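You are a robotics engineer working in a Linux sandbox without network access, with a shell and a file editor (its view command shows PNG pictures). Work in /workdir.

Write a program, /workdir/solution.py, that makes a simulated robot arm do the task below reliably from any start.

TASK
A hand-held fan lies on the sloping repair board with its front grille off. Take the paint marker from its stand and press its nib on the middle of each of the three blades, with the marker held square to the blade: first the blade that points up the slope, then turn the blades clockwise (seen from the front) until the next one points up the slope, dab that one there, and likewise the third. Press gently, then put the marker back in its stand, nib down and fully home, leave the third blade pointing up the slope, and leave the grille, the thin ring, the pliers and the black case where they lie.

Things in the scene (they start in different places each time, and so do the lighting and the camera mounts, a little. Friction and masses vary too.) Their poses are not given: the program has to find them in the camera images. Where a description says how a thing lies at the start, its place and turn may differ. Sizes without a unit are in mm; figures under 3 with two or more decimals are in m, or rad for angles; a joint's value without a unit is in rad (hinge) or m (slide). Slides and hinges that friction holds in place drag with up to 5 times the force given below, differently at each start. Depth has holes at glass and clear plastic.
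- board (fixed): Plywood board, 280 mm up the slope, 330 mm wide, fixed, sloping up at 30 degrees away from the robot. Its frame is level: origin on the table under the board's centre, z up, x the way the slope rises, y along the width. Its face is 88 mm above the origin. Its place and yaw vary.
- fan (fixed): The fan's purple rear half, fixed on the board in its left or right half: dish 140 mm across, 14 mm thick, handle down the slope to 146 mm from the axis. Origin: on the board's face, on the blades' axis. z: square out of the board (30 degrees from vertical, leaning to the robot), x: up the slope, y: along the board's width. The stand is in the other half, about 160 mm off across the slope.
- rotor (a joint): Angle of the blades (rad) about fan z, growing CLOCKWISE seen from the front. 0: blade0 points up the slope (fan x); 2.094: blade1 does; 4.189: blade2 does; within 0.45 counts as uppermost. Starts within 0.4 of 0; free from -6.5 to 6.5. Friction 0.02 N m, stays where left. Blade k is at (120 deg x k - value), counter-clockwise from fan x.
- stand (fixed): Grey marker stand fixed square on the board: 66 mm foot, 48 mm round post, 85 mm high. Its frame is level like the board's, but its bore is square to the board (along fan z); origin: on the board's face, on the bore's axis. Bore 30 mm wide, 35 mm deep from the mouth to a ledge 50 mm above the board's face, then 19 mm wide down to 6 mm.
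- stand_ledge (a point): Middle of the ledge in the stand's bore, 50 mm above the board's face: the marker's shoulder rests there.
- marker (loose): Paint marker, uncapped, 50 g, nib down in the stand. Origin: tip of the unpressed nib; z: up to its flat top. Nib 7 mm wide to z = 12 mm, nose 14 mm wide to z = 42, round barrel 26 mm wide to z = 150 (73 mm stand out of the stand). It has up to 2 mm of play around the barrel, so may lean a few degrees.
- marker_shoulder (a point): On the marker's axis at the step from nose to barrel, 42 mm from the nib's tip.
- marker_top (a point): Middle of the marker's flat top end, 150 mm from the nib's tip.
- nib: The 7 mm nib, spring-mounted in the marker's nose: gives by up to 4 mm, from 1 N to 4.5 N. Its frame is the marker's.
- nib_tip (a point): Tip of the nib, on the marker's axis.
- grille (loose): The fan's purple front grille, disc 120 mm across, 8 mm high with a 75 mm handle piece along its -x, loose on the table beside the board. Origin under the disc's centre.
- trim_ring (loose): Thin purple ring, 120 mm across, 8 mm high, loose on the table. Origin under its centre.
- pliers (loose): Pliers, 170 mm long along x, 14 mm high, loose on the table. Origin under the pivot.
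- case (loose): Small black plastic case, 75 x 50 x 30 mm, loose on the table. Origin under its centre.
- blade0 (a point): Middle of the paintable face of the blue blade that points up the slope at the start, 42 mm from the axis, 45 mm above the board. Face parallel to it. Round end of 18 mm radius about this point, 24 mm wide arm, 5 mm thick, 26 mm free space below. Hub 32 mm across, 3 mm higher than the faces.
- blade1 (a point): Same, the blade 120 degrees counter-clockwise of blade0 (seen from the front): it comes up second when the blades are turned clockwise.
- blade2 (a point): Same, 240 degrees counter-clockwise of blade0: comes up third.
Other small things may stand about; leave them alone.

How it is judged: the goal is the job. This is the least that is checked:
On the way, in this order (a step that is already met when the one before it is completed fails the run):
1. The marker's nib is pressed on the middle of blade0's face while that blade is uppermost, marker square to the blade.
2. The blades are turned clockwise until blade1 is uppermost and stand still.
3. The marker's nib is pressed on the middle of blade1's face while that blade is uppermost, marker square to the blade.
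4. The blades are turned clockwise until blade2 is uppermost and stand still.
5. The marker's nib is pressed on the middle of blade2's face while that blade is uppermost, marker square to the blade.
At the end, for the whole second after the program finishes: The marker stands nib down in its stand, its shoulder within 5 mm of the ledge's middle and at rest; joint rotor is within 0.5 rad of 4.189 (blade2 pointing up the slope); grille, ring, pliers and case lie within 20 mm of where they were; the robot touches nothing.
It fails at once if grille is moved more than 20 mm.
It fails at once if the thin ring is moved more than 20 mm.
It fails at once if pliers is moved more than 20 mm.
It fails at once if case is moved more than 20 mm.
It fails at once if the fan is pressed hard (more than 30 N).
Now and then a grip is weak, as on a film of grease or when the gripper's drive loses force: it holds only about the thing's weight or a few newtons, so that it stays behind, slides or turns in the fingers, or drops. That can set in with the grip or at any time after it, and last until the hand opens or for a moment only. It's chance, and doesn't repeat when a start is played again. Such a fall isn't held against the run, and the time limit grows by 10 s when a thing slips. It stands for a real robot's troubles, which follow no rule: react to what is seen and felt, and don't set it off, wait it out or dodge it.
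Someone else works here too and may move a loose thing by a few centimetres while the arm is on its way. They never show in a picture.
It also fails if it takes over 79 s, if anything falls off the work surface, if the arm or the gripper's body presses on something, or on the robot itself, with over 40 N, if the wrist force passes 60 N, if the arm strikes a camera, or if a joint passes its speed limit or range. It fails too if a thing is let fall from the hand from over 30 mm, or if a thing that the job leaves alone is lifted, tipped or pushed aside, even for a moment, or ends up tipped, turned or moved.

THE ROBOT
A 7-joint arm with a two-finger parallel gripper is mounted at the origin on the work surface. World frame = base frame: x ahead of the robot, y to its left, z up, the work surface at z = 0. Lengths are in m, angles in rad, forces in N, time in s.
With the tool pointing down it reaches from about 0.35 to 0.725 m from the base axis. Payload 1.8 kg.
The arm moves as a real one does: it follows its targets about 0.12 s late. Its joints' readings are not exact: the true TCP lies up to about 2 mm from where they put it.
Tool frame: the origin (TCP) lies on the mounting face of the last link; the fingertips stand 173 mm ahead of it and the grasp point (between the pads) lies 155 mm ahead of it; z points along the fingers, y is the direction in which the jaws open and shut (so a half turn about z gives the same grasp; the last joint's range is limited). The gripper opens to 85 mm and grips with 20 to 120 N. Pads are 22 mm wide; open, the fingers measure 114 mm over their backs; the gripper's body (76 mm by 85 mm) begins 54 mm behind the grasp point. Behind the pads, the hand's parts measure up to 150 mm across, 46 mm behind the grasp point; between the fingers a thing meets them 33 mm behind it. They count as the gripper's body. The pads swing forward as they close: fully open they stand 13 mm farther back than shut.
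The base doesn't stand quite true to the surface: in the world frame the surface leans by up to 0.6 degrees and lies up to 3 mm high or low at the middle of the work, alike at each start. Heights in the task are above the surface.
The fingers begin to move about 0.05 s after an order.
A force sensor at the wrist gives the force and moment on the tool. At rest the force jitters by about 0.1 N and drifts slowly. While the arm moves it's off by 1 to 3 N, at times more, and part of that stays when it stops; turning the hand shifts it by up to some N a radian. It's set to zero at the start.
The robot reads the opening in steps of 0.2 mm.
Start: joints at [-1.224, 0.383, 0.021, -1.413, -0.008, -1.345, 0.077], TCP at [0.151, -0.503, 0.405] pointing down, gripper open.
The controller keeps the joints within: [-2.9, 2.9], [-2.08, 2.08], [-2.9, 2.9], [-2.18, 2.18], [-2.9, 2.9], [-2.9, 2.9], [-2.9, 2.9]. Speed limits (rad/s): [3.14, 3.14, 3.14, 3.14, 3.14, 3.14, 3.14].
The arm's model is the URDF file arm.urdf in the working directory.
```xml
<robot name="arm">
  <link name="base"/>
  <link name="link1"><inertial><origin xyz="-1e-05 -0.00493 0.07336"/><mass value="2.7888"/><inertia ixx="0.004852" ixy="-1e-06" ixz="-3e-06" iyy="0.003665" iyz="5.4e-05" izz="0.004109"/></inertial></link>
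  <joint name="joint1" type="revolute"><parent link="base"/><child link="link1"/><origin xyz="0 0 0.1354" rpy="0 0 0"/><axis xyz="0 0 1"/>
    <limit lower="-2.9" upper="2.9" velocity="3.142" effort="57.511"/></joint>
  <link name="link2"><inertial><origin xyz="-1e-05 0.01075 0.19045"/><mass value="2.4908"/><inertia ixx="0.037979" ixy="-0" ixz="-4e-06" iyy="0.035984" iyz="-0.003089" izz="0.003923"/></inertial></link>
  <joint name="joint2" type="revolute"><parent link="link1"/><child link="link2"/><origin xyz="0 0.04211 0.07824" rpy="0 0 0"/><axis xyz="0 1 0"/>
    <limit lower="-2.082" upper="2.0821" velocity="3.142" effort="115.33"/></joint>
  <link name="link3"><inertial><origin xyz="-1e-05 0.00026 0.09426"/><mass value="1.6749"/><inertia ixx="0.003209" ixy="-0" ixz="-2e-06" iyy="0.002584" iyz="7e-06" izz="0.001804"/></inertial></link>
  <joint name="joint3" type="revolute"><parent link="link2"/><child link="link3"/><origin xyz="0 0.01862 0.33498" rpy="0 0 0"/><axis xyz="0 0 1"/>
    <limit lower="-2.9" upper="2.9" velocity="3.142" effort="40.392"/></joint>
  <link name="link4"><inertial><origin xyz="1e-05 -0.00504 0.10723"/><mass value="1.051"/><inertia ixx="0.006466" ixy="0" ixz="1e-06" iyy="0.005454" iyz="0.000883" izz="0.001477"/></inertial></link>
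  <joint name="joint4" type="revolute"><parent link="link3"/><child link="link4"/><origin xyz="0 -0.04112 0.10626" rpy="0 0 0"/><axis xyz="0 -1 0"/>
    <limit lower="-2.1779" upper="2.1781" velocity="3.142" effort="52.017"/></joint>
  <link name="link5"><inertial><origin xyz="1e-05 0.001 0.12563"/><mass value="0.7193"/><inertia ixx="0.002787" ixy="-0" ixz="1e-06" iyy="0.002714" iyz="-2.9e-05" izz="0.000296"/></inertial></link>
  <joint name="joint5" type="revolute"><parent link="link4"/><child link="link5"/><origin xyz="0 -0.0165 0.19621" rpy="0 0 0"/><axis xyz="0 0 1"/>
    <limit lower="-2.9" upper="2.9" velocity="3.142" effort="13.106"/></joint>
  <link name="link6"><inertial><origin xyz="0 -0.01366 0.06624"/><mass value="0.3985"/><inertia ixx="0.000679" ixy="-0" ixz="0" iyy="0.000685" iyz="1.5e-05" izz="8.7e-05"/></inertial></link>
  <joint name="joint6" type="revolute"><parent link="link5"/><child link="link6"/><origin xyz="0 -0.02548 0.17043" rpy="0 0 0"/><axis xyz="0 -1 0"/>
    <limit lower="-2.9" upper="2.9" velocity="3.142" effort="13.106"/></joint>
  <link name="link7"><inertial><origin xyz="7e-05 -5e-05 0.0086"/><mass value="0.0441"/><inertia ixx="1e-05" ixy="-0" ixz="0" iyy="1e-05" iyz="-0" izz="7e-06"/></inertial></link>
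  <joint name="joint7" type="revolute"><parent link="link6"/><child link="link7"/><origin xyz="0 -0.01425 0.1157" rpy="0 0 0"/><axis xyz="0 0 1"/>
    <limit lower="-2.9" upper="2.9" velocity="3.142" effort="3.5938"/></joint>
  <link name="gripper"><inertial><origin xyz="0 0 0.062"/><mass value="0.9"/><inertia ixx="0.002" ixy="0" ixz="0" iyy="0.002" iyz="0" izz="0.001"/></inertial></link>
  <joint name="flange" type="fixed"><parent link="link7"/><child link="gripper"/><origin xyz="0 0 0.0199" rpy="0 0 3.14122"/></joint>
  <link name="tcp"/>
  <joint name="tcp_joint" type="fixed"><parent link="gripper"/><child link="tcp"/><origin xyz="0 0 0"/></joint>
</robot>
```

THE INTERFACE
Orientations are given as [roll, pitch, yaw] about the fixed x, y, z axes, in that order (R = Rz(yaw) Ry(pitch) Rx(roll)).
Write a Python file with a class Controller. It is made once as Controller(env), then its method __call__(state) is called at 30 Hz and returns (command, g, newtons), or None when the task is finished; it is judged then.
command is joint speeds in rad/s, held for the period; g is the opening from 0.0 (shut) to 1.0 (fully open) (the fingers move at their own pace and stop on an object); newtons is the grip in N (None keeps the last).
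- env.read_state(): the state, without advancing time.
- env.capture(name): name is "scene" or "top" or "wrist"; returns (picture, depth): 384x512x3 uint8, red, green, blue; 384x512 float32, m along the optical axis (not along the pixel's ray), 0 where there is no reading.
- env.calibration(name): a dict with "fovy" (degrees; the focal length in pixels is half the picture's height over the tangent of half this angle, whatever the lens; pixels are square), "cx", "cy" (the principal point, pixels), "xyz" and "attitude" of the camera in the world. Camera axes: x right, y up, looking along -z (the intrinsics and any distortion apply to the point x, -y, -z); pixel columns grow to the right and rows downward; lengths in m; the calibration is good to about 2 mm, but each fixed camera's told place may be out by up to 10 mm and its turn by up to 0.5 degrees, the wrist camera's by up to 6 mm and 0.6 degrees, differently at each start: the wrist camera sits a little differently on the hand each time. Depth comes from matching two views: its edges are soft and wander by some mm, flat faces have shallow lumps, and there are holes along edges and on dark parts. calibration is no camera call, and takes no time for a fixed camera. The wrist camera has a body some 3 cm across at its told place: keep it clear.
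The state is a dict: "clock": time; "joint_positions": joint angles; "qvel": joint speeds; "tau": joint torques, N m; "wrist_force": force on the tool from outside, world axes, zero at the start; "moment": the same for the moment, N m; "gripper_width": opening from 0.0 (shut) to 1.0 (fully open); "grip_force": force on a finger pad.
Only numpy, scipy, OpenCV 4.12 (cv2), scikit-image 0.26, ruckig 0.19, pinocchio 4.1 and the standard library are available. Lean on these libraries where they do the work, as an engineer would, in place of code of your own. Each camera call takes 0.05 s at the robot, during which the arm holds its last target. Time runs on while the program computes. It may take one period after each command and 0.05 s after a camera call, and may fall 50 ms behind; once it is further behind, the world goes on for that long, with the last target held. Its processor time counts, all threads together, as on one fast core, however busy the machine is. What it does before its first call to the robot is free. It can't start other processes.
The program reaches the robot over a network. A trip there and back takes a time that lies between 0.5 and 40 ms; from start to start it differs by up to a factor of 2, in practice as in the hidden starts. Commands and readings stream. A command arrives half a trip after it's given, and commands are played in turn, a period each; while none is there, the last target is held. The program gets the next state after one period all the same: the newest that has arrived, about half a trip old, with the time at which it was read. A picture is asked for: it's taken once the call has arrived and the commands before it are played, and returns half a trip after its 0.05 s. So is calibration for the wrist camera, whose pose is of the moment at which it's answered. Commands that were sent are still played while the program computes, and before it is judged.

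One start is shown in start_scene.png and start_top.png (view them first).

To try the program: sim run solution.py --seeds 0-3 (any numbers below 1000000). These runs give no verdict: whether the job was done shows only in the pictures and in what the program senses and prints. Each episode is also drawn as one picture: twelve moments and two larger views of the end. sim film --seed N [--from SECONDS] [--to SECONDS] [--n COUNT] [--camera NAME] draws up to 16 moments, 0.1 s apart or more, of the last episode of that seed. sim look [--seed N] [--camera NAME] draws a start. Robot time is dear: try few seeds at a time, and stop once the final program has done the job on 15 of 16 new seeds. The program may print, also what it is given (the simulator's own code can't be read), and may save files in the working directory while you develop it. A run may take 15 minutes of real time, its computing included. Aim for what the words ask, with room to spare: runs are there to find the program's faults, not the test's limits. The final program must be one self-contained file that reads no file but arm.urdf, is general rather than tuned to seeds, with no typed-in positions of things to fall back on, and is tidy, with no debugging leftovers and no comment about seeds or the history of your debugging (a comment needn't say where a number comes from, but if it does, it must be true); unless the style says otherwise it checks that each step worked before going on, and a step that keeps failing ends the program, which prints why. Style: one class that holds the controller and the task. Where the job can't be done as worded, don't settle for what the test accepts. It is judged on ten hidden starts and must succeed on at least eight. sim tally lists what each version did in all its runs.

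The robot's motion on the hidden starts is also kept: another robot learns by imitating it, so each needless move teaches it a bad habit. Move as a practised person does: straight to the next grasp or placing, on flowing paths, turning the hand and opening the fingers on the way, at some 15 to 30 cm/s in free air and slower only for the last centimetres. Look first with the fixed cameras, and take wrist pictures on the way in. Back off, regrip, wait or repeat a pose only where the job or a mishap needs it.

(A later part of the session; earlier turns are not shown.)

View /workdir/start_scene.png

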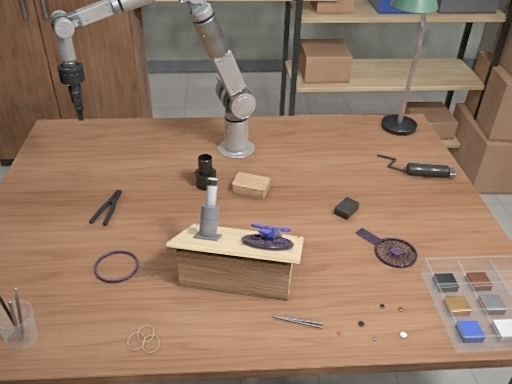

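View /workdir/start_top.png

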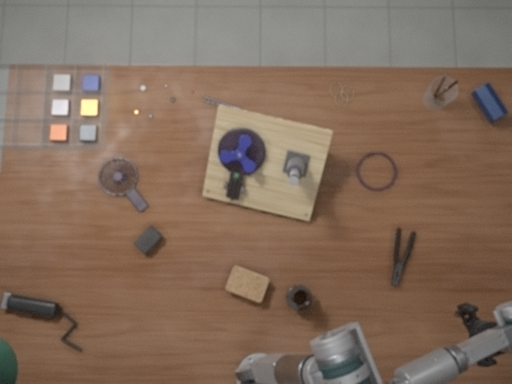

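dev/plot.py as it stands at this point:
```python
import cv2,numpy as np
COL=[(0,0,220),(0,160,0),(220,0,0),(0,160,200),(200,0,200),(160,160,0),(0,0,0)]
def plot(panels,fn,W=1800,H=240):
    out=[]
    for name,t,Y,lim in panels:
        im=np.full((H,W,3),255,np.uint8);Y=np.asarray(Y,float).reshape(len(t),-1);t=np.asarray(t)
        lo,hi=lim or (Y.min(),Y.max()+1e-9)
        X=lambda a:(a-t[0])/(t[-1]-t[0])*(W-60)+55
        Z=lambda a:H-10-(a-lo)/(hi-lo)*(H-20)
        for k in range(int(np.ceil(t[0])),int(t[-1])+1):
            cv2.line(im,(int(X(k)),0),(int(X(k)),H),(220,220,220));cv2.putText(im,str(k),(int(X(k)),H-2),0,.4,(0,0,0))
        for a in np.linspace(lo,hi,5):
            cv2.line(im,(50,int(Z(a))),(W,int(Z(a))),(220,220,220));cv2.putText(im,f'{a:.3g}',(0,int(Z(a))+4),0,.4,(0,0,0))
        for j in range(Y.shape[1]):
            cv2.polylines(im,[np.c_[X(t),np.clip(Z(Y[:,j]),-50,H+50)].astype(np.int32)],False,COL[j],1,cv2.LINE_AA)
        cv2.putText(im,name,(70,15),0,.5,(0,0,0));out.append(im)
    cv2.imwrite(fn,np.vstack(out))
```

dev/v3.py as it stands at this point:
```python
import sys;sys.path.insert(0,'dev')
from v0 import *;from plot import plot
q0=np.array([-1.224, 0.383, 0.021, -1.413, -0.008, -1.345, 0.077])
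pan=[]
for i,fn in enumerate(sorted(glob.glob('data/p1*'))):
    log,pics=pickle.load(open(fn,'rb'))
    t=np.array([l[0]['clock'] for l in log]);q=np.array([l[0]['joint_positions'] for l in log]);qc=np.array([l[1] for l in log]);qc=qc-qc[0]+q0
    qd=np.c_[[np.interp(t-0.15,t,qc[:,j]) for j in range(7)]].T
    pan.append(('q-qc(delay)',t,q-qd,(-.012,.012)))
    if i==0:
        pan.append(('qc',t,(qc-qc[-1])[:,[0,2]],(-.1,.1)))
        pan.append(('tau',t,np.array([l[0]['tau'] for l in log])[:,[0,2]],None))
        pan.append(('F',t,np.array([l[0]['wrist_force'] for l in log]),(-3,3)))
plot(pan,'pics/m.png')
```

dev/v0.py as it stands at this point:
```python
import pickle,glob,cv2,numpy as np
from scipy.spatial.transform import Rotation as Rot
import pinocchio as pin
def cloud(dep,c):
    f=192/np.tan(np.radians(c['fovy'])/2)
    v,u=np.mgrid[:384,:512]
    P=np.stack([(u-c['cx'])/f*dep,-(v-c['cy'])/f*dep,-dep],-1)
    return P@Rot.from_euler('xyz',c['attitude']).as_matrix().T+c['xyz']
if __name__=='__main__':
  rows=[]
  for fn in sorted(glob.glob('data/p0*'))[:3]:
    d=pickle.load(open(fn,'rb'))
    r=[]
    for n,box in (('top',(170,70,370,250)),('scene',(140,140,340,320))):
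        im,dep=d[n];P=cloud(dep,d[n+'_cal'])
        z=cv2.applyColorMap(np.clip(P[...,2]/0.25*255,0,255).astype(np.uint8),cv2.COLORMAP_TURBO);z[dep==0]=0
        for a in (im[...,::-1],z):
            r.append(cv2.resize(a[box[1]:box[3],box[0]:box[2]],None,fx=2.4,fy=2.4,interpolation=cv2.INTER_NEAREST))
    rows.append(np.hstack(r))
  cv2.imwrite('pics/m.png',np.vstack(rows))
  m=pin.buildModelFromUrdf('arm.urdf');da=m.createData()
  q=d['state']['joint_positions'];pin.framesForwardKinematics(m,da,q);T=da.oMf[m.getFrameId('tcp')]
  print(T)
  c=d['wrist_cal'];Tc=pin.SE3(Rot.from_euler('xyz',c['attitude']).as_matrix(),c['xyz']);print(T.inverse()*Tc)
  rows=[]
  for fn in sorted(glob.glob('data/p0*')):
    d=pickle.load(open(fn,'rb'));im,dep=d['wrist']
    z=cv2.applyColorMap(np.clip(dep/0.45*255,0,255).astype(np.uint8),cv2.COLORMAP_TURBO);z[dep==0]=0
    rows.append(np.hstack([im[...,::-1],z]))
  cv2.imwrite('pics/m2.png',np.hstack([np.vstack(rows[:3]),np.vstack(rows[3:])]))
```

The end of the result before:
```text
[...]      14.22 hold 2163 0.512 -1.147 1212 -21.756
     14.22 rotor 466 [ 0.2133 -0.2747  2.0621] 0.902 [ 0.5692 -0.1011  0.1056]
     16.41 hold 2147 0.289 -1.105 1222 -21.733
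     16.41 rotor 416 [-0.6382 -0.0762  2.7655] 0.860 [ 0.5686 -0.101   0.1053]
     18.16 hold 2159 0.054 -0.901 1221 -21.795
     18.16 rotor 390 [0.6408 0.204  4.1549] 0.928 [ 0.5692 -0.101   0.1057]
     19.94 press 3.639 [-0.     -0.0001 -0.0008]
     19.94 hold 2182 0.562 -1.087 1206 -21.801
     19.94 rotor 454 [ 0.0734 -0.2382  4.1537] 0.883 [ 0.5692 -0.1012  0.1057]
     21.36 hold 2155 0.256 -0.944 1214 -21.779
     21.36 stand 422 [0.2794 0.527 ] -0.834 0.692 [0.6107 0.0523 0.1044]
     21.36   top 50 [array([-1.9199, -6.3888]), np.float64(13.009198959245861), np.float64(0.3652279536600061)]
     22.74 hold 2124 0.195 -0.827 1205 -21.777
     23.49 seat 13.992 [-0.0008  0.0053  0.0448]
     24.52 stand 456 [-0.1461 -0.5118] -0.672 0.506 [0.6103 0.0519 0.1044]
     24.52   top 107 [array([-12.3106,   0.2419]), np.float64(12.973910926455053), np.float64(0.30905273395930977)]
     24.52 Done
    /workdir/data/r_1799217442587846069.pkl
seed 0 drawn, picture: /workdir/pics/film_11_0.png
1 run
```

```bash
cd /workdir; cat > dev/show.py <<'E'
import sys,glob,pickle;sys.path.insert(0,'dev')
import numpy as np,cv2
from plot import plot
fn=sys.argv[1] if len(sys.argv)>1 and sys.argv[1]!='-' else sorted(glob.glob('data/r_*'))[-1]
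d=pickle.load(open(fn,'rb'));L=d['log']
if len(sys.argv)>3: L=[l for l in L if float(sys.argv[2])<=l[0]['clock']<=float(sys.argv[3])]
t=np.array([l[0]['clock'] for l in L]);R=d['stand'][:3,:3];o=d['stand'][:3,3]
nib=np.array([0,0,.128,1])
C=np.array([(l[2]@nib)[:3]-o for l in L])@R*1e3;M=np.array([(l[3]@nib)[:3]-o for l in L])@R*1e3
Cd=np.array([np.interp(t-.13,t,C[:,j]) for j in range(3)]).T
F=np.array([l[0]['wrist_force'] for l in L])@R
V=np.linalg.norm(np.gradient(M,t,axis=0),axis=1)
plot([('nib meas xyz',t,M,(-180,140)),('meas-cmd',t,M-Cd,(-6,6)),('F board',t,F,(-6,10)),('speed',t,V,(0,320)),('width, grip/100',t,[[l[0]['gripper_width'],l[0]['grip_force']/100] for l in L],(0,1)),('q',t,[l[0]['joint_positions'] for l in L],(-2.4,2.4))],'pics/m.png')
ims=[p['im'][...,::-1].copy() for p in d['pics'][2:]]
for i,p in zip(ims,d['pics'][2:]):cv2.putText(i,'%.2f'%p['a']['clock'],(5,20),0,.7,(0,0,255),2)
while len(ims)%4:ims.append(ims[0]*0)
cv2.imwrite('pics/m2.png',np.vstack([np.hstack(ims[i:i+4]) for i in range(0,len(ims),4)]))
E
python3 dev/show.py
```

View /workdir/pics/m.png

View /workdir/pics/m2.png

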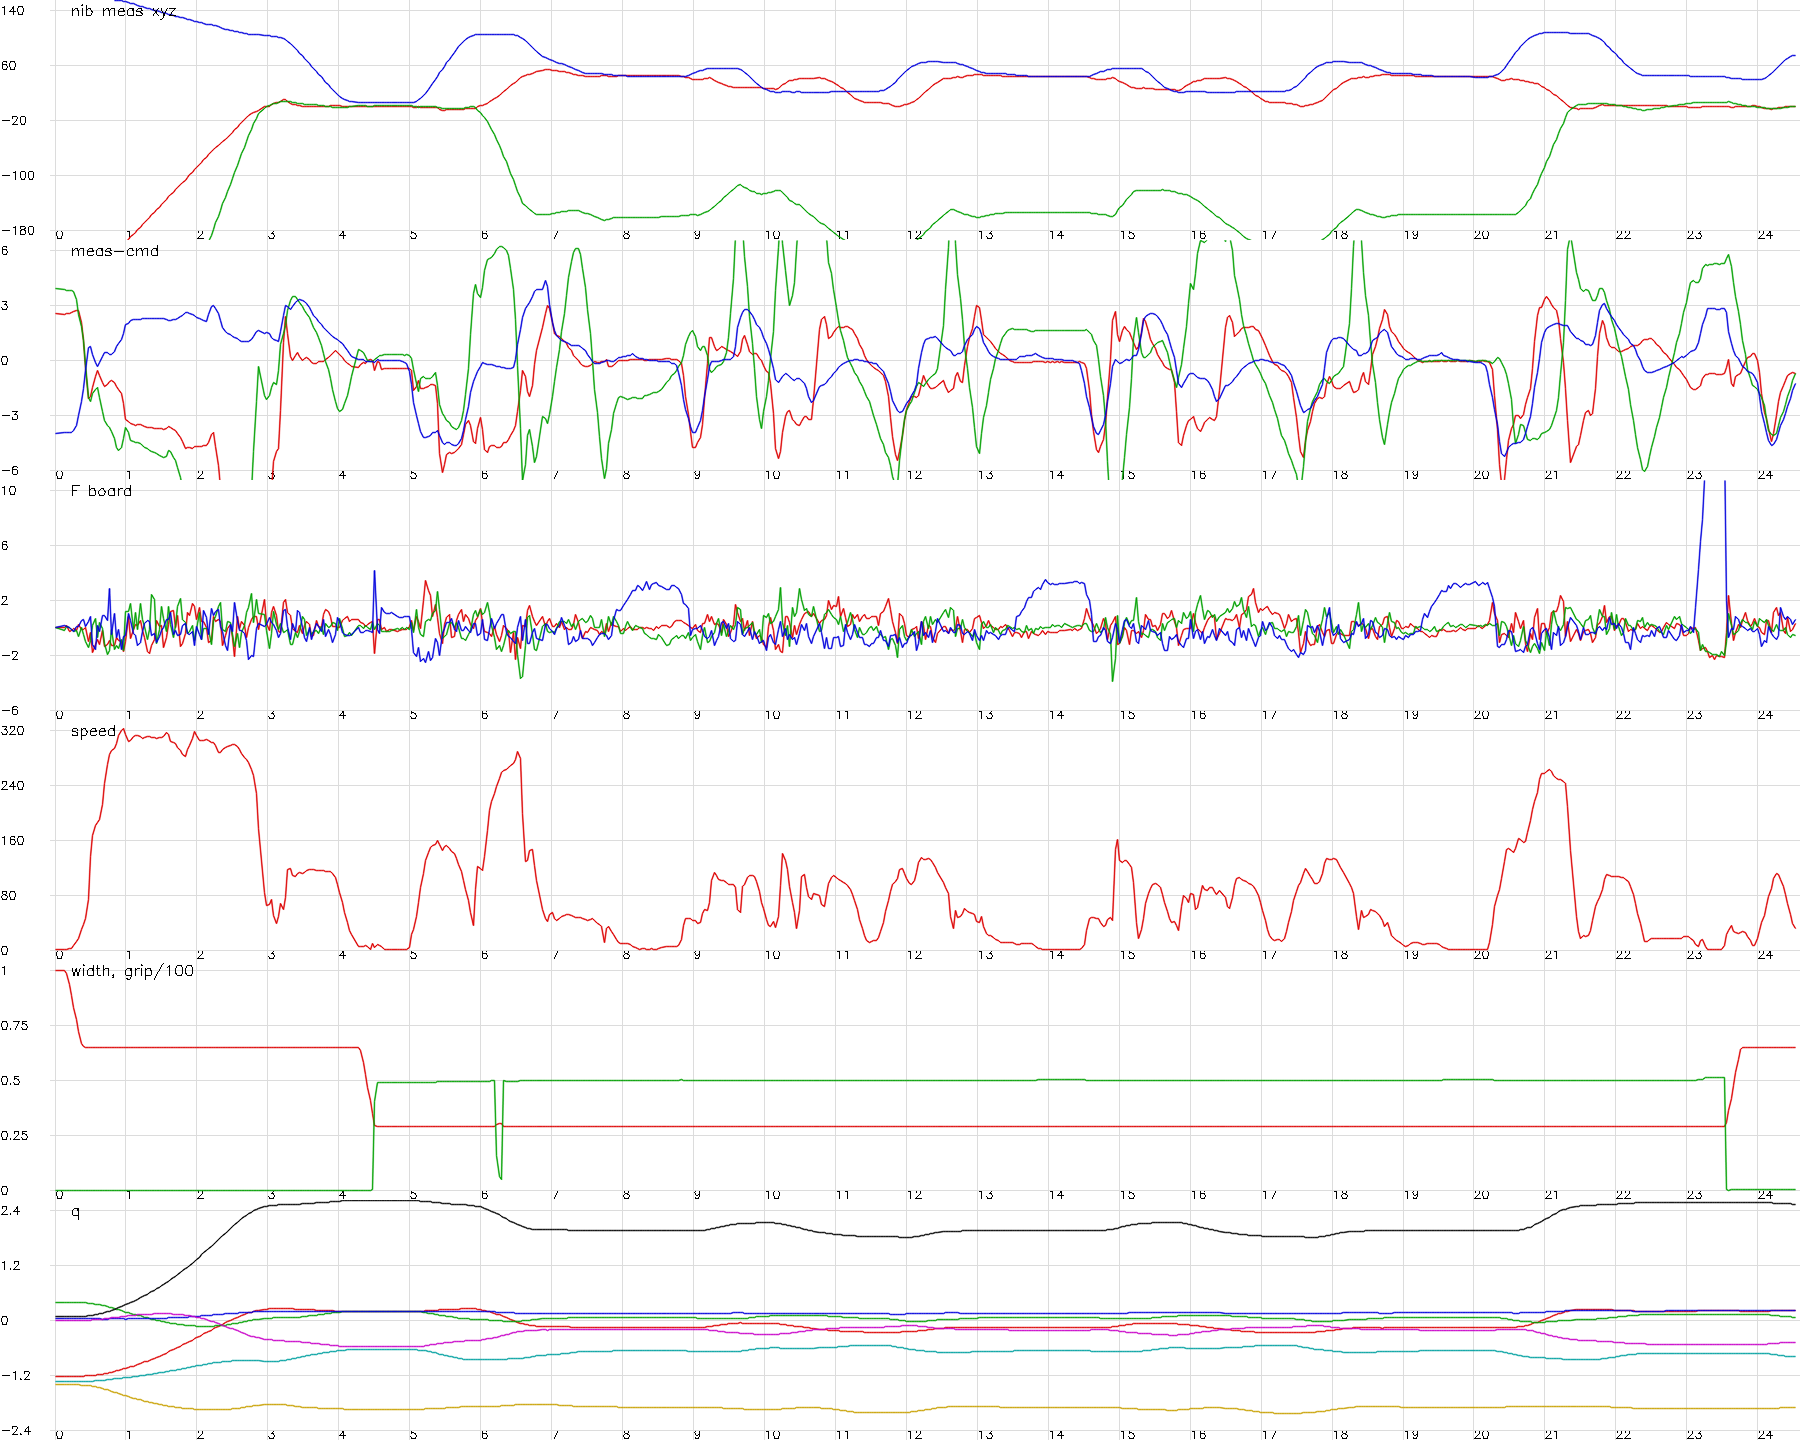

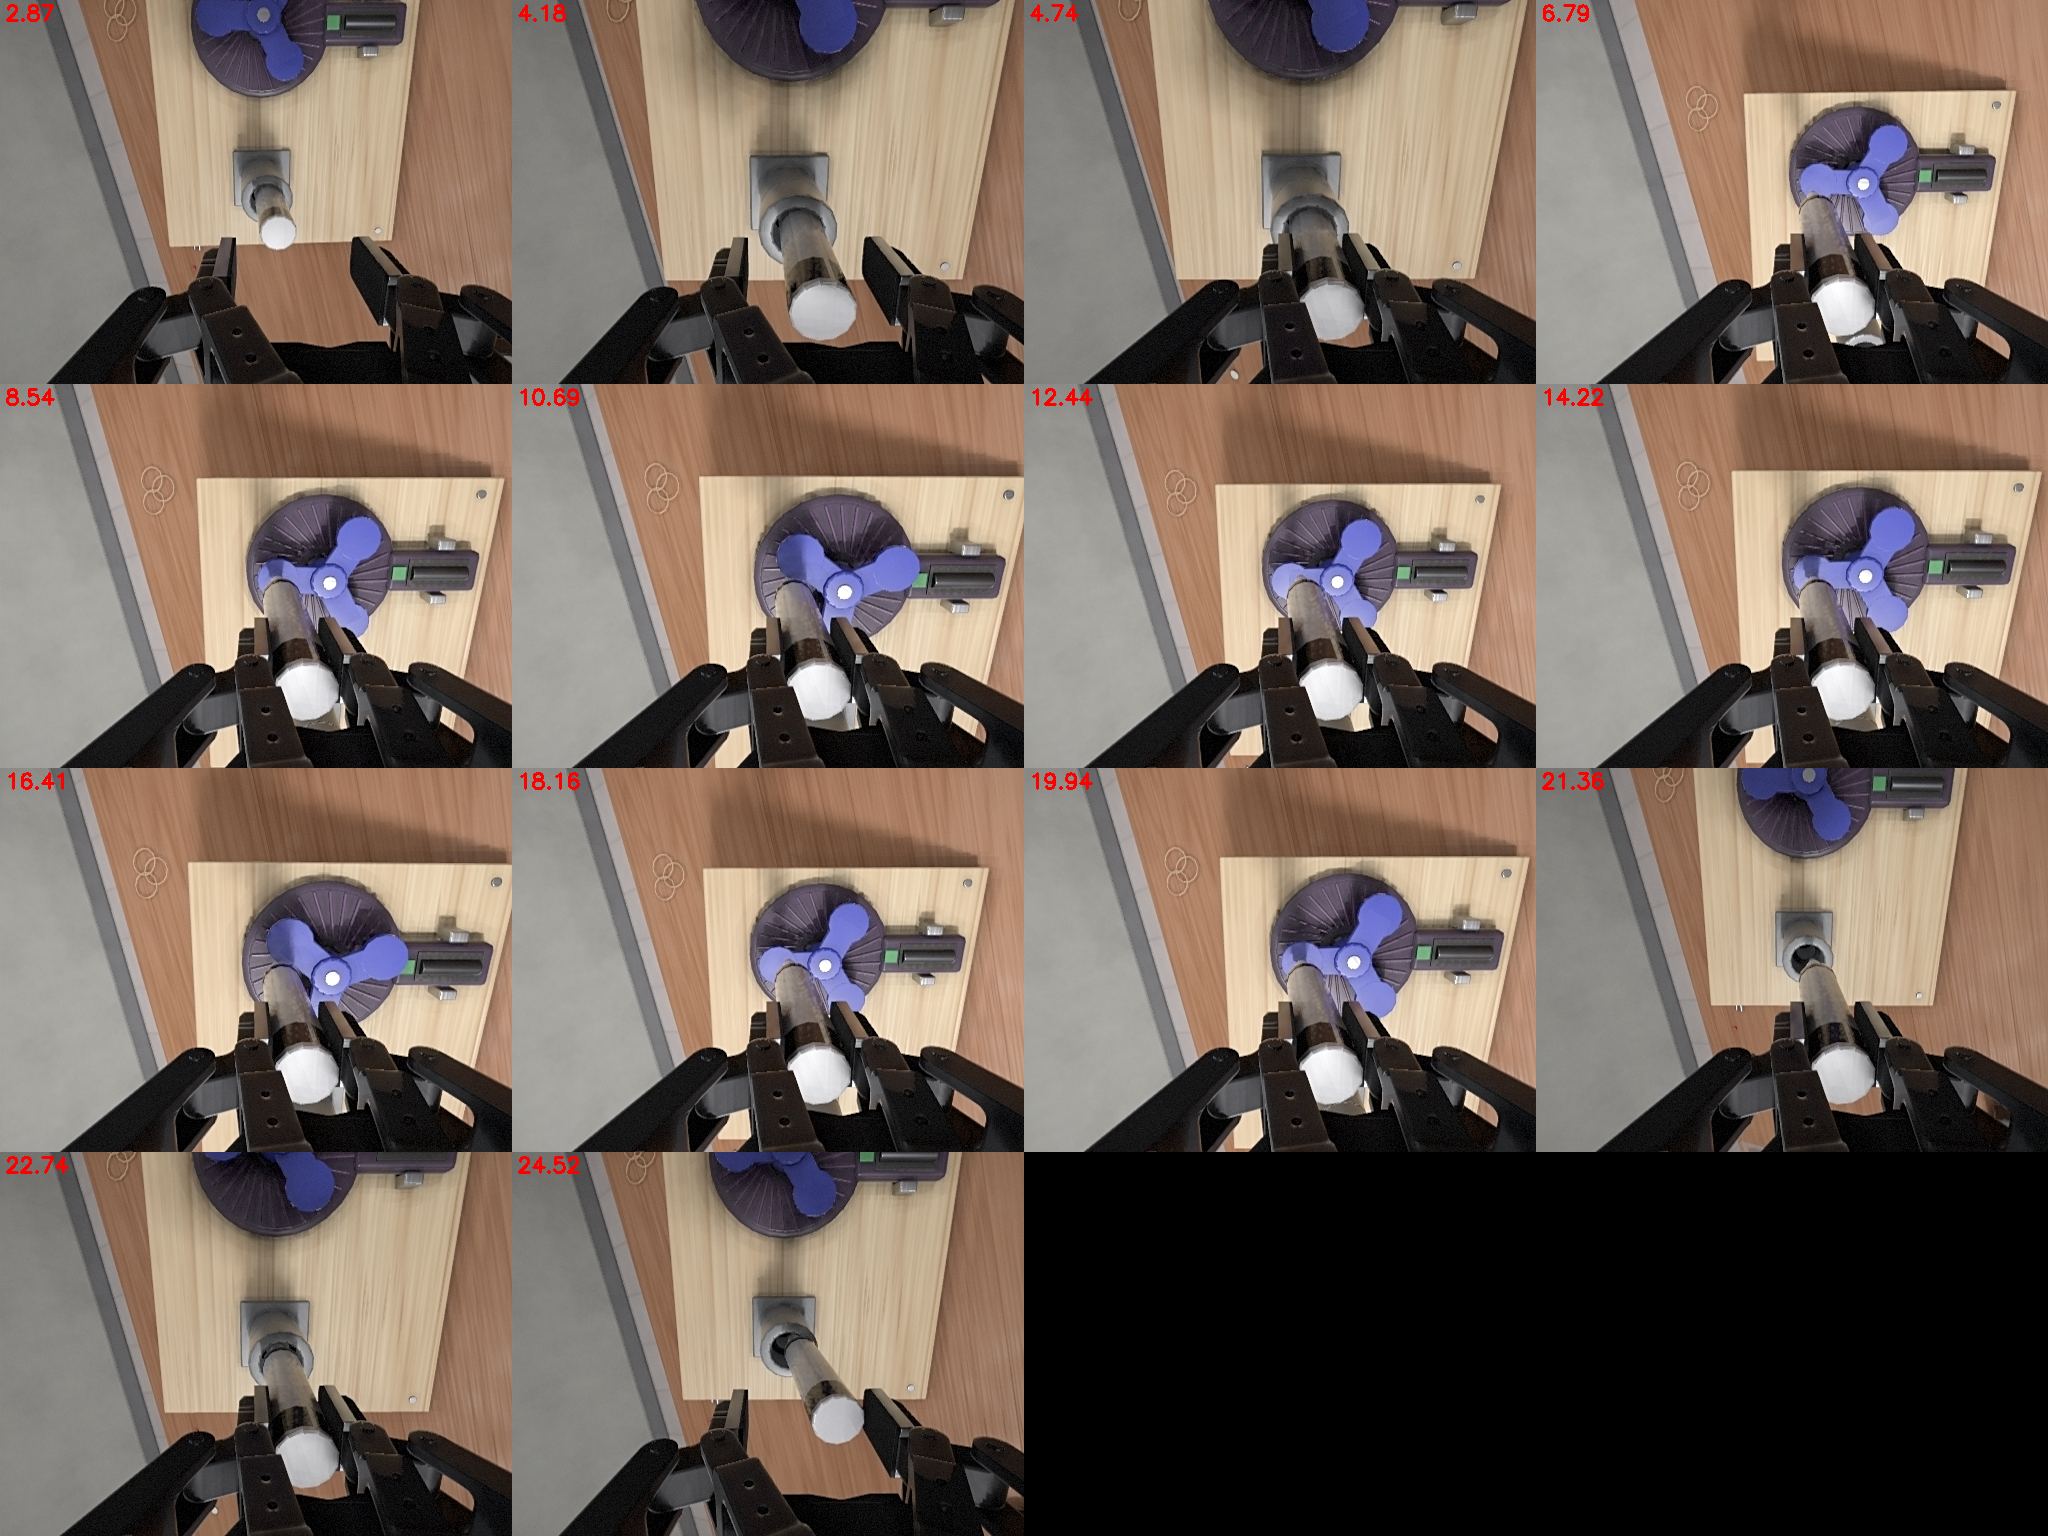

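```bash
cd /workdir; cat > dev/joints.py <<'E'
import sys,glob,pickle;sys.path.insert(0,'dev')
import numpy as np,cv2
from plot import plot
fn=sys.argv[1] if len(sys.argv)>1 and sys.argv[1]!='-' else sorted(glob.glob('data/r_*'))[-1]
d=pickle.load(open(fn,'rb'));L=d['log']
if len(sys.argv)>3: L=[l for l in L if float(sys.argv[2])<=l[0]['clock']<=float(sys.argv[3])]
t=np.array([l[0]['clock'] for l in L]);q=np.array([l[0]['joint_positions'] for l in L]);qc=np.array([l[1] for l in L]);tau=np.array([l[0]['tau'] for l in L])
# command as played: reached one period after it is given
tt=np.arange(t[0],t[-1],1/240);tk=np.ravel(np.c_[t[1:],t[1:]+1/30-1e-6]);
pan=[]
for j in range(7):
    c=np.interp(tt,tk,np.ravel(np.c_[qc[:-1,j],qc[1:,j]]))
    best=None
    for D in np.arange(0,.13,.01):
      for T in (.01,.02,.04,.06,.08,.1,.12):
        from scipy.signal import lfilter
        a=np.exp(-1/240/T);f=lfilter([1-a],[1,-a],c-c[0])+c[0];e=q[:,j]-np.interp(t-D,tt,f);s=np.abs(e).mean()
        if best is None or s<best[0]:best=(s,D,T,e)
    print(j+1,best[:3])
    pan.append((f'j{j+1} err, tau/300, vcmd/30',t,np.c_[best[3],(tau[:,j]-(np.median(tau[:,j]) if j in(1,3) else 0))/300,np.gradient(qc[:,j],t)/30],(-.015,.015)))
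plot(pan,'pics/m.png',H=210)
E
python3 dev/joints.py - 3 25
```

View /workdir/pics/m.png

```text
1 (np.float64(0.0019014485181794874), np.float64(0.11), 0.01)
2 (np.float64(0.0010746471915968321), np.float64(0.08), 0.04)
3 (np.float64(0.0023941619997958925), np.float64(0.12), 0.04)
4 (np.float64(0.0016407260704545128), np.float64(0.07), 0.06)
5 (np.float64(0.00178979322677273), np.float64(0.06), 0.06)
6 (np.float64(0.0010344039301866407), np.float64(0.06), 0.06)
7 (np.float64(0.001575867671610686), np.float64(0.04), 0.08)
```

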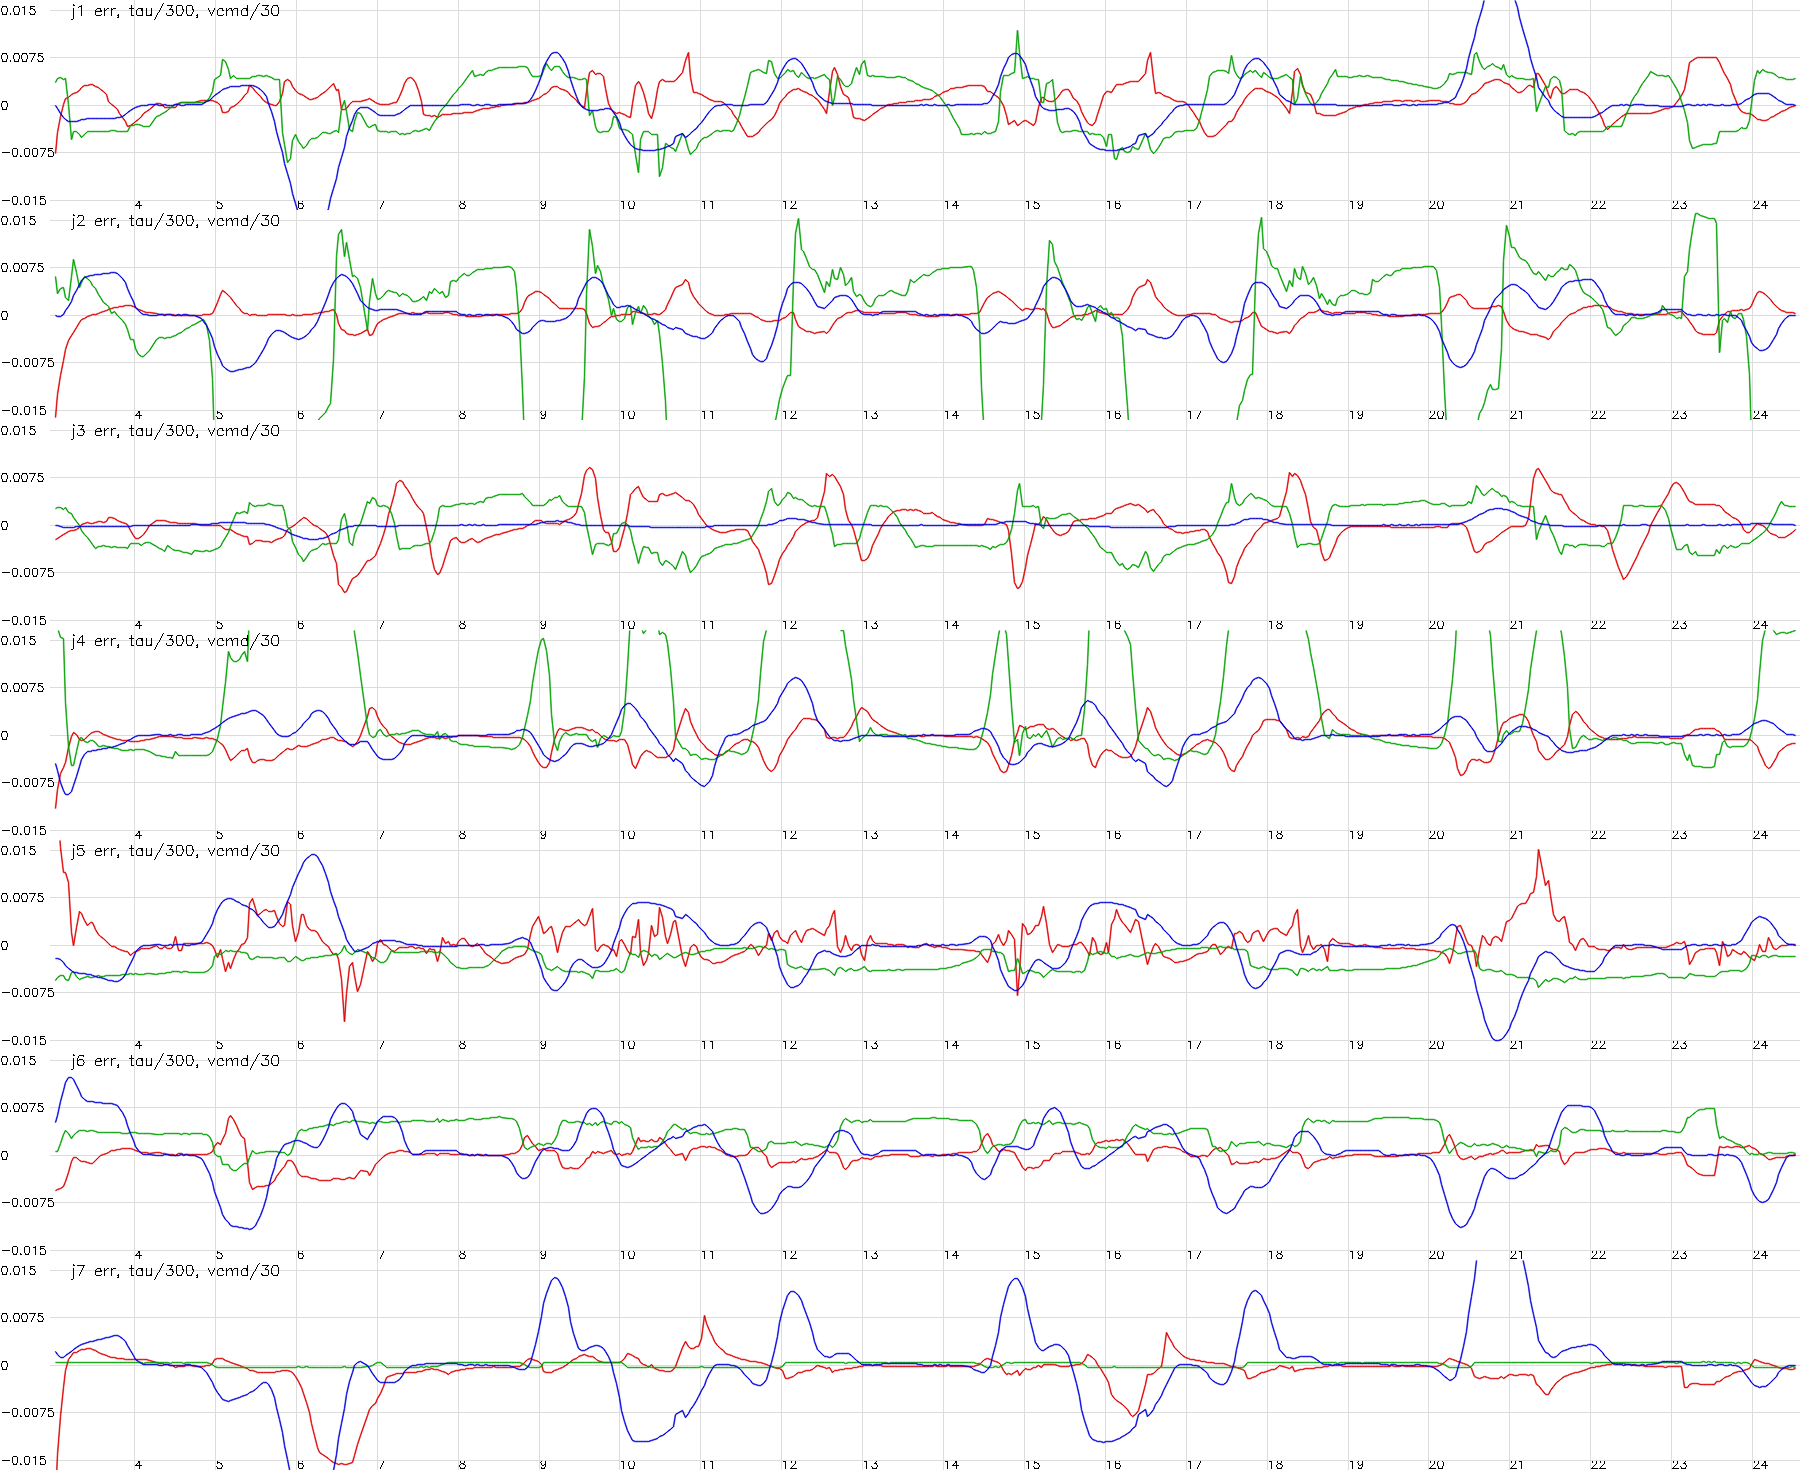

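```bash
cd /workdir; cat > dev/kin.py <<'E'
import numpy as np,pinocchio as pin,itertools,sys
np.set_printoptions(precision=2,suppress=True,linewidth=170)
m=pin.buildModelFromUrdf('arm.urdf');d=m.createData();f=m.getFrameId('tcp')
q0=np.array([-1.224, 0.383, 0.021, -1.413, -0.008, -1.345, 0.077])
def fk(q): pin.framesForwardKinematics(m,d,q);return d.oMf[f].copy()
def go(q,T1,s0,s1,N=40,extra=0):
    T0=fk(q);dp=T1.translation-T0.translation;dr=pin.log3(T1.rotation@T0.rotation.T);path=[q.copy()]
    for k in range(1,N+1):
        p=T0.translation+dp*k/N;R=pin.exp3(dr*k/N)@T0.rotation;s=s0+(s1-s0)*k/N
        for _ in range(4):
            T=fk(q);J=pin.computeFrameJacobian(m,d,q,f,pin.LOCAL_WORLD_ALIGNED);az=np.arctan2(p[1],p[0])
            row=np.zeros(7);row[0]=-np.sin(q[1])*np.cos(az-q[0]);row[1]=np.cos(q[1])*np.sin(az-q[0])
            A=np.vstack([J,row]);e=np.r_[p-T.translation,pin.log3(R@T.rotation.T),s-np.sin(q[1])*np.sin(az-q[0])]
            q=q+A.T@np.linalg.solve(A@A.T+1e-5*np.eye(7),e)
        path.append(q.copy())
    return q,np.array(path)
for S in (.2,.3):
  Q=[];TA=[];V=[]
  for x,y,yaw in itertools.product((.52,.61,.71),(-.15,0,.15),(-.35,0,.35)):
    B=pin.utils.rotate('z',yaw)@pin.utils.rotate('y',-np.pi/6);R=B@np.array([[0,-1,0],[-1,0,0],[0,0,-1.]])
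    q=q0.copy()
    for i,h in enumerate((.1,.008,.107)):
        T=pin.SE3(R,np.array([x,y,.09])+B[:,2]*(h+.281));q,path=go(q,T,0 if i==0 else S,S)
        Q.append(q);TA.append(pin.computeGeneralizedGravity(m,d,q).copy());V.append(np.abs(np.diff(path,axis=0)).max(0)*40)
        if S==.3 and i==1 and x!=.61:print(x,y,yaw,q,TA[-1])
  print(S,'q',np.min(Q,0),np.max(Q,0),'\n tau',np.min(TA,0),np.max(TA,0),'\n V',np.max(V,0))
E
python3 dev/kin.py
```

```text
0.2 q [ -28.38  -33.19 -270.41   -2.35   -0.95  -41.29  -63.94] [ 16.67   0.5    5.07   4.5  333.12  -0.53   3.38] 
 tau [ -0.   -19.06   0.9   -0.52  -1.39  -0.92   0.  ] [ 0.   24.99  3.56  9.   -0.    1.03  0.  ] 
 V [ 795.9   878.94 8437.16  519.49 6873.87 1163.23 2846.92]
0.52 -0.15 -0.35 [-2.03  0.31  2.37 -2.33 -0.81 -0.77  2.76] [ 0.   -3.06  2.08  7.85 -1.04  0.38  0.  ]
0.52 -0.15 0 [-2.18  0.31  2.3  -2.28 -0.51 -0.59  2.01] [-0.   -3.    2.15  8.12 -0.69  0.93  0.  ]
0.52 -0.15 0.35 [-2.04  0.3   1.94 -2.13 -0.07 -0.65  1.11] [-0.   -5.    2.39  8.02 -0.18  0.92  0.  ]
0.52 0 -0.35 [ 4.7   0.31 -3.91 -2.33 -0.86 -0.98  3.19] [ 0.   -3.41  2.03  7.48 -1.22 -0.05  0.  ]
0.52 0 0 [-1.92  0.32  2.53 -2.37 -0.75 -0.73  2.67] [-0.   -2.32  1.93  7.96 -0.99  0.47  0.  ]
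0.52 0 0.35 [-2.02  0.32  2.41 -2.3  -0.4  -0.58  1.86] [ 0.   -2.48  2.04  8.18 -0.61  0.99  0.  ]
0.52 0.15 -0.35 [ 2.94 -0.5  -1.7  -1.93 -1.06 -1.35  3.52] [ 0.   14.36  3.53  6.72 -1.35 -0.38  0.  ]
0.52 0.15 0 [-1.27  0.31  2.26 -2.31 -0.88 -0.92  3.08] [ 0.   -3.9   2.14  7.57 -1.18  0.07  0.  ]
0.52 0.15 0.35 [ 2.39 -0.36 -1.57 -2.07 -0.88 -0.74  2.53] [ 0.    9.94  2.94  7.77 -0.97  0.6   0.  ]
0.71 -0.15 -0.35 [-0.91  0.46  1.14 -1.81 -0.93 -0.82  2.56] [  0.   -15.96   3.14   7.75  -1.05   0.56   0.  ]
0.71 -0.15 0 [-1.02  0.45  1.11 -1.78 -0.6  -0.68  1.89] [  0.   -15.82   3.13   7.96  -0.67   0.98   0.  ]
0.71 -0.15 0.35 [-1.    0.51  0.97 -1.6  -0.22 -0.77  1.15] [  0.   -17.98   3.19   7.98  -0.19   0.94   0.  ]
0.71 0 -0.35 [-0.64  0.47  1.16 -1.82 -1.02 -0.95  2.88] [  0.   -16.05   3.13   7.53  -1.21   0.27   0.  ]
0.71 0 0 [-0.82  0.42  1.2  -1.87 -0.82 -0.73  2.34] [  0.   -14.49   3.05   7.85  -0.91   0.74   0.  ]
0.71 0 0.35 [-0.87  0.44  1.11 -1.77 -0.43 -0.67  1.59] [  0.   -15.35   3.09   7.99  -0.49   1.03   0.  ]
0.71 0.15 -0.35 [-0.27  0.56  1.09 -1.68 -1.08 -1.13  3.08] [ -0.   -18.71   3.33   7.27  -1.34   0.07   0.  ]
0.71 0.15 0 [ 2.91 -0.69 -1.91 -1.58 -1.17 -1.13  2.82] [ 0.   20.73  4.68  6.93 -1.32  0.33  0.  ]
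0.71 0.15 0.35 [-0.59  0.45  1.12 -1.79 -0.68 -0.69  2.03] [ -0.   -15.65   3.12   7.94  -0.75   0.92   0.  ]
0.3 q [ -2.63 -13.2   -8.1  -17.2   -1.17  -1.52 -15.67] [65.84  0.56 57.72 -1.56 64.92 17.74  3.52] 
 tau [ -0.   -18.71   1.5   -7.25  -1.42  -0.38   0.  ] [ 0.   20.73  4.68  9.02 -0.11  1.03  0.  ] 
 V [1304.89 1306.16 1698.49  389.49 3101.86 1140.77 1112.4 ]
```

```bash
cd /workdir; cat > dev/kin2.py <<'E'
import numpy as np,pinocchio as pin,itertools,sys
np.set_printoptions(precision=2,suppress=True,linewidth=170)
m=pin.buildModelFromUrdf('arm.urdf');d=m.createData();f=m.getFrameId('tcp')
def fk(q): pin.framesForwardKinematics(m,d,q);return d.oMf[f].copy()
def ik(T1,q3):
    az=np.arctan2(T1.translation[1],T1.translation[0]);q=np.array([az-q3,.3,q3,-1.8,0,-.8,1.5]);W=np.diag([1,1,0,1,1,1,1.])
    for _ in range(60):
        T=fk(q);J=pin.computeFrameJacobian(m,d,q,f,pin.LOCAL_WORLD_ALIGNED)@W
        e=np.r_[T1.translation-T.translation,pin.log3(T1.rotation@T.rotation.T)]
        s=J.T@np.linalg.solve(J@J.T+1e-4*np.eye(6),e);q=q+s/max(1,abs(s).max()/.3)
    return q,np.linalg.norm(e),np.linalg.svd(J)[1][5]
for q3 in (0,.5,-.5,-.8,-1.1):
  print('q3',q3)
  for x in (.52,.56,.61,.71):
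   Q=[];TA=[];S=[];E=[]
   for y,yaw in itertools.product((-.14,0,.14),(-.33,0,.33)):
    B=pin.utils.rotate('z',yaw)@pin.utils.rotate('y',-np.pi/6);R=B@np.array([[0,-1,0],[-1,0,0],[0,0,-1.]])
    for h in (.045,.008,.107):
        q,e,s=ik(pin.SE3(R,np.array([x,y,.095])+B[:,2]*(h+.281)),q3);Q.append(q);S.append(s);E.append(e)
        if h==.045:TA.append(pin.computeGeneralizedGravity(m,d,q)[[1,2,4,5]].copy())
   print('  ',x,np.min(Q,0),np.max(Q,0),'tau2356',np.min(TA,0),np.max(TA,0),'sv %.3f e %.4f'%(min(S),max(E)))
E
python3 dev/kin2.py
```

```text
q3 0
   0.52 [-0.6  -0.22  0.   -2.15 -0.64 -1.05  0.42] [ 0.78  0.15  0.   -1.81  0.54 -0.49  2.98] tau2356 [-10.31  -0.25  -1.14   0.2 ] [-5.9   0.23  0.31  1.03] sv 0.118 e 0.0000
   0.56 [-0.54 -0.13  0.   -2.06 -0.62 -1.02  0.48] [ 0.7   0.22  0.   -1.74  0.52 -0.49  2.91] tau2356 [-12.18  -0.46  -1.12   0.27] [-8.23  0.01  0.27  1.03] sv 0.131 e 0.0000
   0.61 [-0.48 -0.01  0.   -1.93 -0.59 -1.01  0.55] [ 0.63  0.31  0.   -1.64  0.49 -0.51  2.82] tau2356 [-14.55  -0.71  -1.11   0.35] [-11.07  -0.24   0.23   1.02] sv 0.149 e 0.0000
   0.71 [-0.39  0.21  0.   -1.64 -0.51 -1.02  0.69] [ 0.52  0.5   0.   -1.39  0.42 -0.59  2.64] tau2356 [-19.35  -1.21  -1.11   0.5 ] [-16.5   -0.6    0.17   1.02] sv 0.181 e 0.0000
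q3 0.5
   0.52 [-1.11 -0.32  0.5  -2.22 -0.7  -1.06  0.43] [ 0.27  0.09  0.5  -1.88  0.52 -0.49  3.05] tau2356 [-8.77 -0.31 -1.15  0.17] [-4.11  0.06  0.29  1.03] sv 0.101 e 0.0000
   0.56 [-1.02 -0.21  0.5  -2.13 -0.73 -1.02  0.54] [ 0.23  0.16  0.5  -1.81  0.46 -0.49  3.01] tau2356 [-10.72  -0.15  -1.15   0.2 ] [-6.53  0.28  0.22  1.03] sv 0.111 e 0.0000
   0.61 [-0.92 -0.08  0.5  -2.02 -0.76 -1.02  0.66] [ 0.19  0.26  0.5  -1.72  0.37 -0.51  2.96] tau2356 [-13.19   0.09  -1.17   0.24] [-9.47  0.57  0.14  1.03] sv 0.127 e 0.0000
   0.71 [-0.75  0.15  0.5  -1.75 -0.79 -1.06  0.86] [ 0.14  0.45  0.5  -1.48  0.19 -0.6   2.85] tau2356 [-18.22   0.59  -1.21   0.34] [-15.13   1.12   0.01   1.03] sv 0.169 e 0.0000
q3 -0.5
   0.52 [-0.12 -0.21 -0.5  -2.08 -0.54 -1.06  0.29] [ 1.26  0.25 -0.5  -1.75  0.7  -0.49  2.89] tau2356 [-10.87  -1.17  -1.11   0.28] [-5.19  0.26  0.36  1.03] sv 0.092 e 0.0000
   0.56 [-0.1  -0.08 -0.5  -1.97 -0.45 -1.06  0.32] [ 1.16  0.33 -0.5  -1.67  0.73 -0.5   2.78] tau2356 [-12.9   -1.73  -1.07   0.38] [-8.02 -0.44  0.36  1.02] sv 0.106 e 0.0000
   0.61 [-0.08  0.07 -0.5  -1.84 -0.35 -1.07  0.37] [ 1.04  0.43 -0.5  -1.56  0.75 -0.54  2.64] tau2356 [-15.43  -2.4   -1.03   0.41] [-11.29  -1.25   0.35   1.03] sv 0.128 e 0.0000
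   0.71 [-0.07  0.32 -0.5  -1.54 -0.16 -1.12  0.48] [ 0.84  0.63 -0.5  -1.3   0.78 -0.65  2.41] tau2356 [-20.38  -3.59  -0.99   0.5 ] [-17.22  -2.58   0.33   1.02] sv 0.175 e 0.0000
q3 -0.8
   0.52 [ 0.13 -0.29 -0.8  -2.05 -0.59 -1.08  0.18] [ 1.53  0.36 -0.8  -1.71  0.86 -0.49  2.84] tau2356 [-11.19  -2.22  -1.06   0.26] [-3.92  0.07  0.42  1.03] sv 0.049 e 0.0000
   0.56 [ 0.13 -0.06 -0.8  -1.93 -0.41 -1.1   0.2 ] [ 1.39  0.45 -0.8  -1.63  0.9  -0.52  2.68] tau2356 [-13.44  -3.01  -1.01   0.27] [-7.65 -1.13  0.43  1.03] sv 0.072 e 0.0000
   0.61 [ 0.11  0.14 -0.8  -1.79 -0.19 -1.14  0.24] [ 1.24  0.56 -0.8  -1.52  0.95 -0.58  2.5 ] tau2356 [-16.13  -3.9   -0.96   0.29] [-11.53  -2.35   0.43   1.03] sv 0.097 e 0.0000
   0.71 [ 0.06  0.43 -0.8  -1.49  0.1  -1.21  0.36] [ 0.99  0.75 -0.8  -1.26  1.02 -0.71  2.23] tau2356 [-21.19  -5.24  -0.9    0.39] [-17.92  -4.06   0.42   1.03] sv 0.159 e 0.0000
q3 -1.1
   0.52 [ 0.28 -0.43 -1.1  -2.04 -0.91 -1.21  0.03] [ 1.95  0.55 -1.1  -1.68  1.07 -0.53  3.01] tau2356 [-12.43  -3.92  -0.98   0.12] [-2.74 -0.4   0.5   1.01] sv 0.004 e 0.1300
   0.56 [ 0.26 -0.07 -1.1  -1.91 -0.3  -1.21  0.06] [ 1.59  0.64 -1.1  -1.6   1.13 -0.58  2.47] tau2356 [-14.81  -4.82  -0.91   0.13] [-8.4  -2.47  0.51  1.02] sv 0.024 e 0.0000
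   0.61 [ 0.24  0.26 -1.1  -1.74  0.09 -1.26  0.12] [ 1.37  0.74 -1.1  -1.49  1.19 -0.66  2.26] tau2356 [-17.52  -5.72  -0.85   0.17] [-12.83  -4.     0.52   1.03] sv 0.074 e 0.0000
   0.71 [ 0.15  0.58 -1.1  -1.45  0.44 -1.35  0.27] [ 1.07  0.92 -1.1  -1.23  1.28 -0.82  2.02] tau2356 [-22.39  -6.8   -0.79   0.29] [-19.26  -5.62   0.5    1.03] sv 0.160 e 0.0000
```

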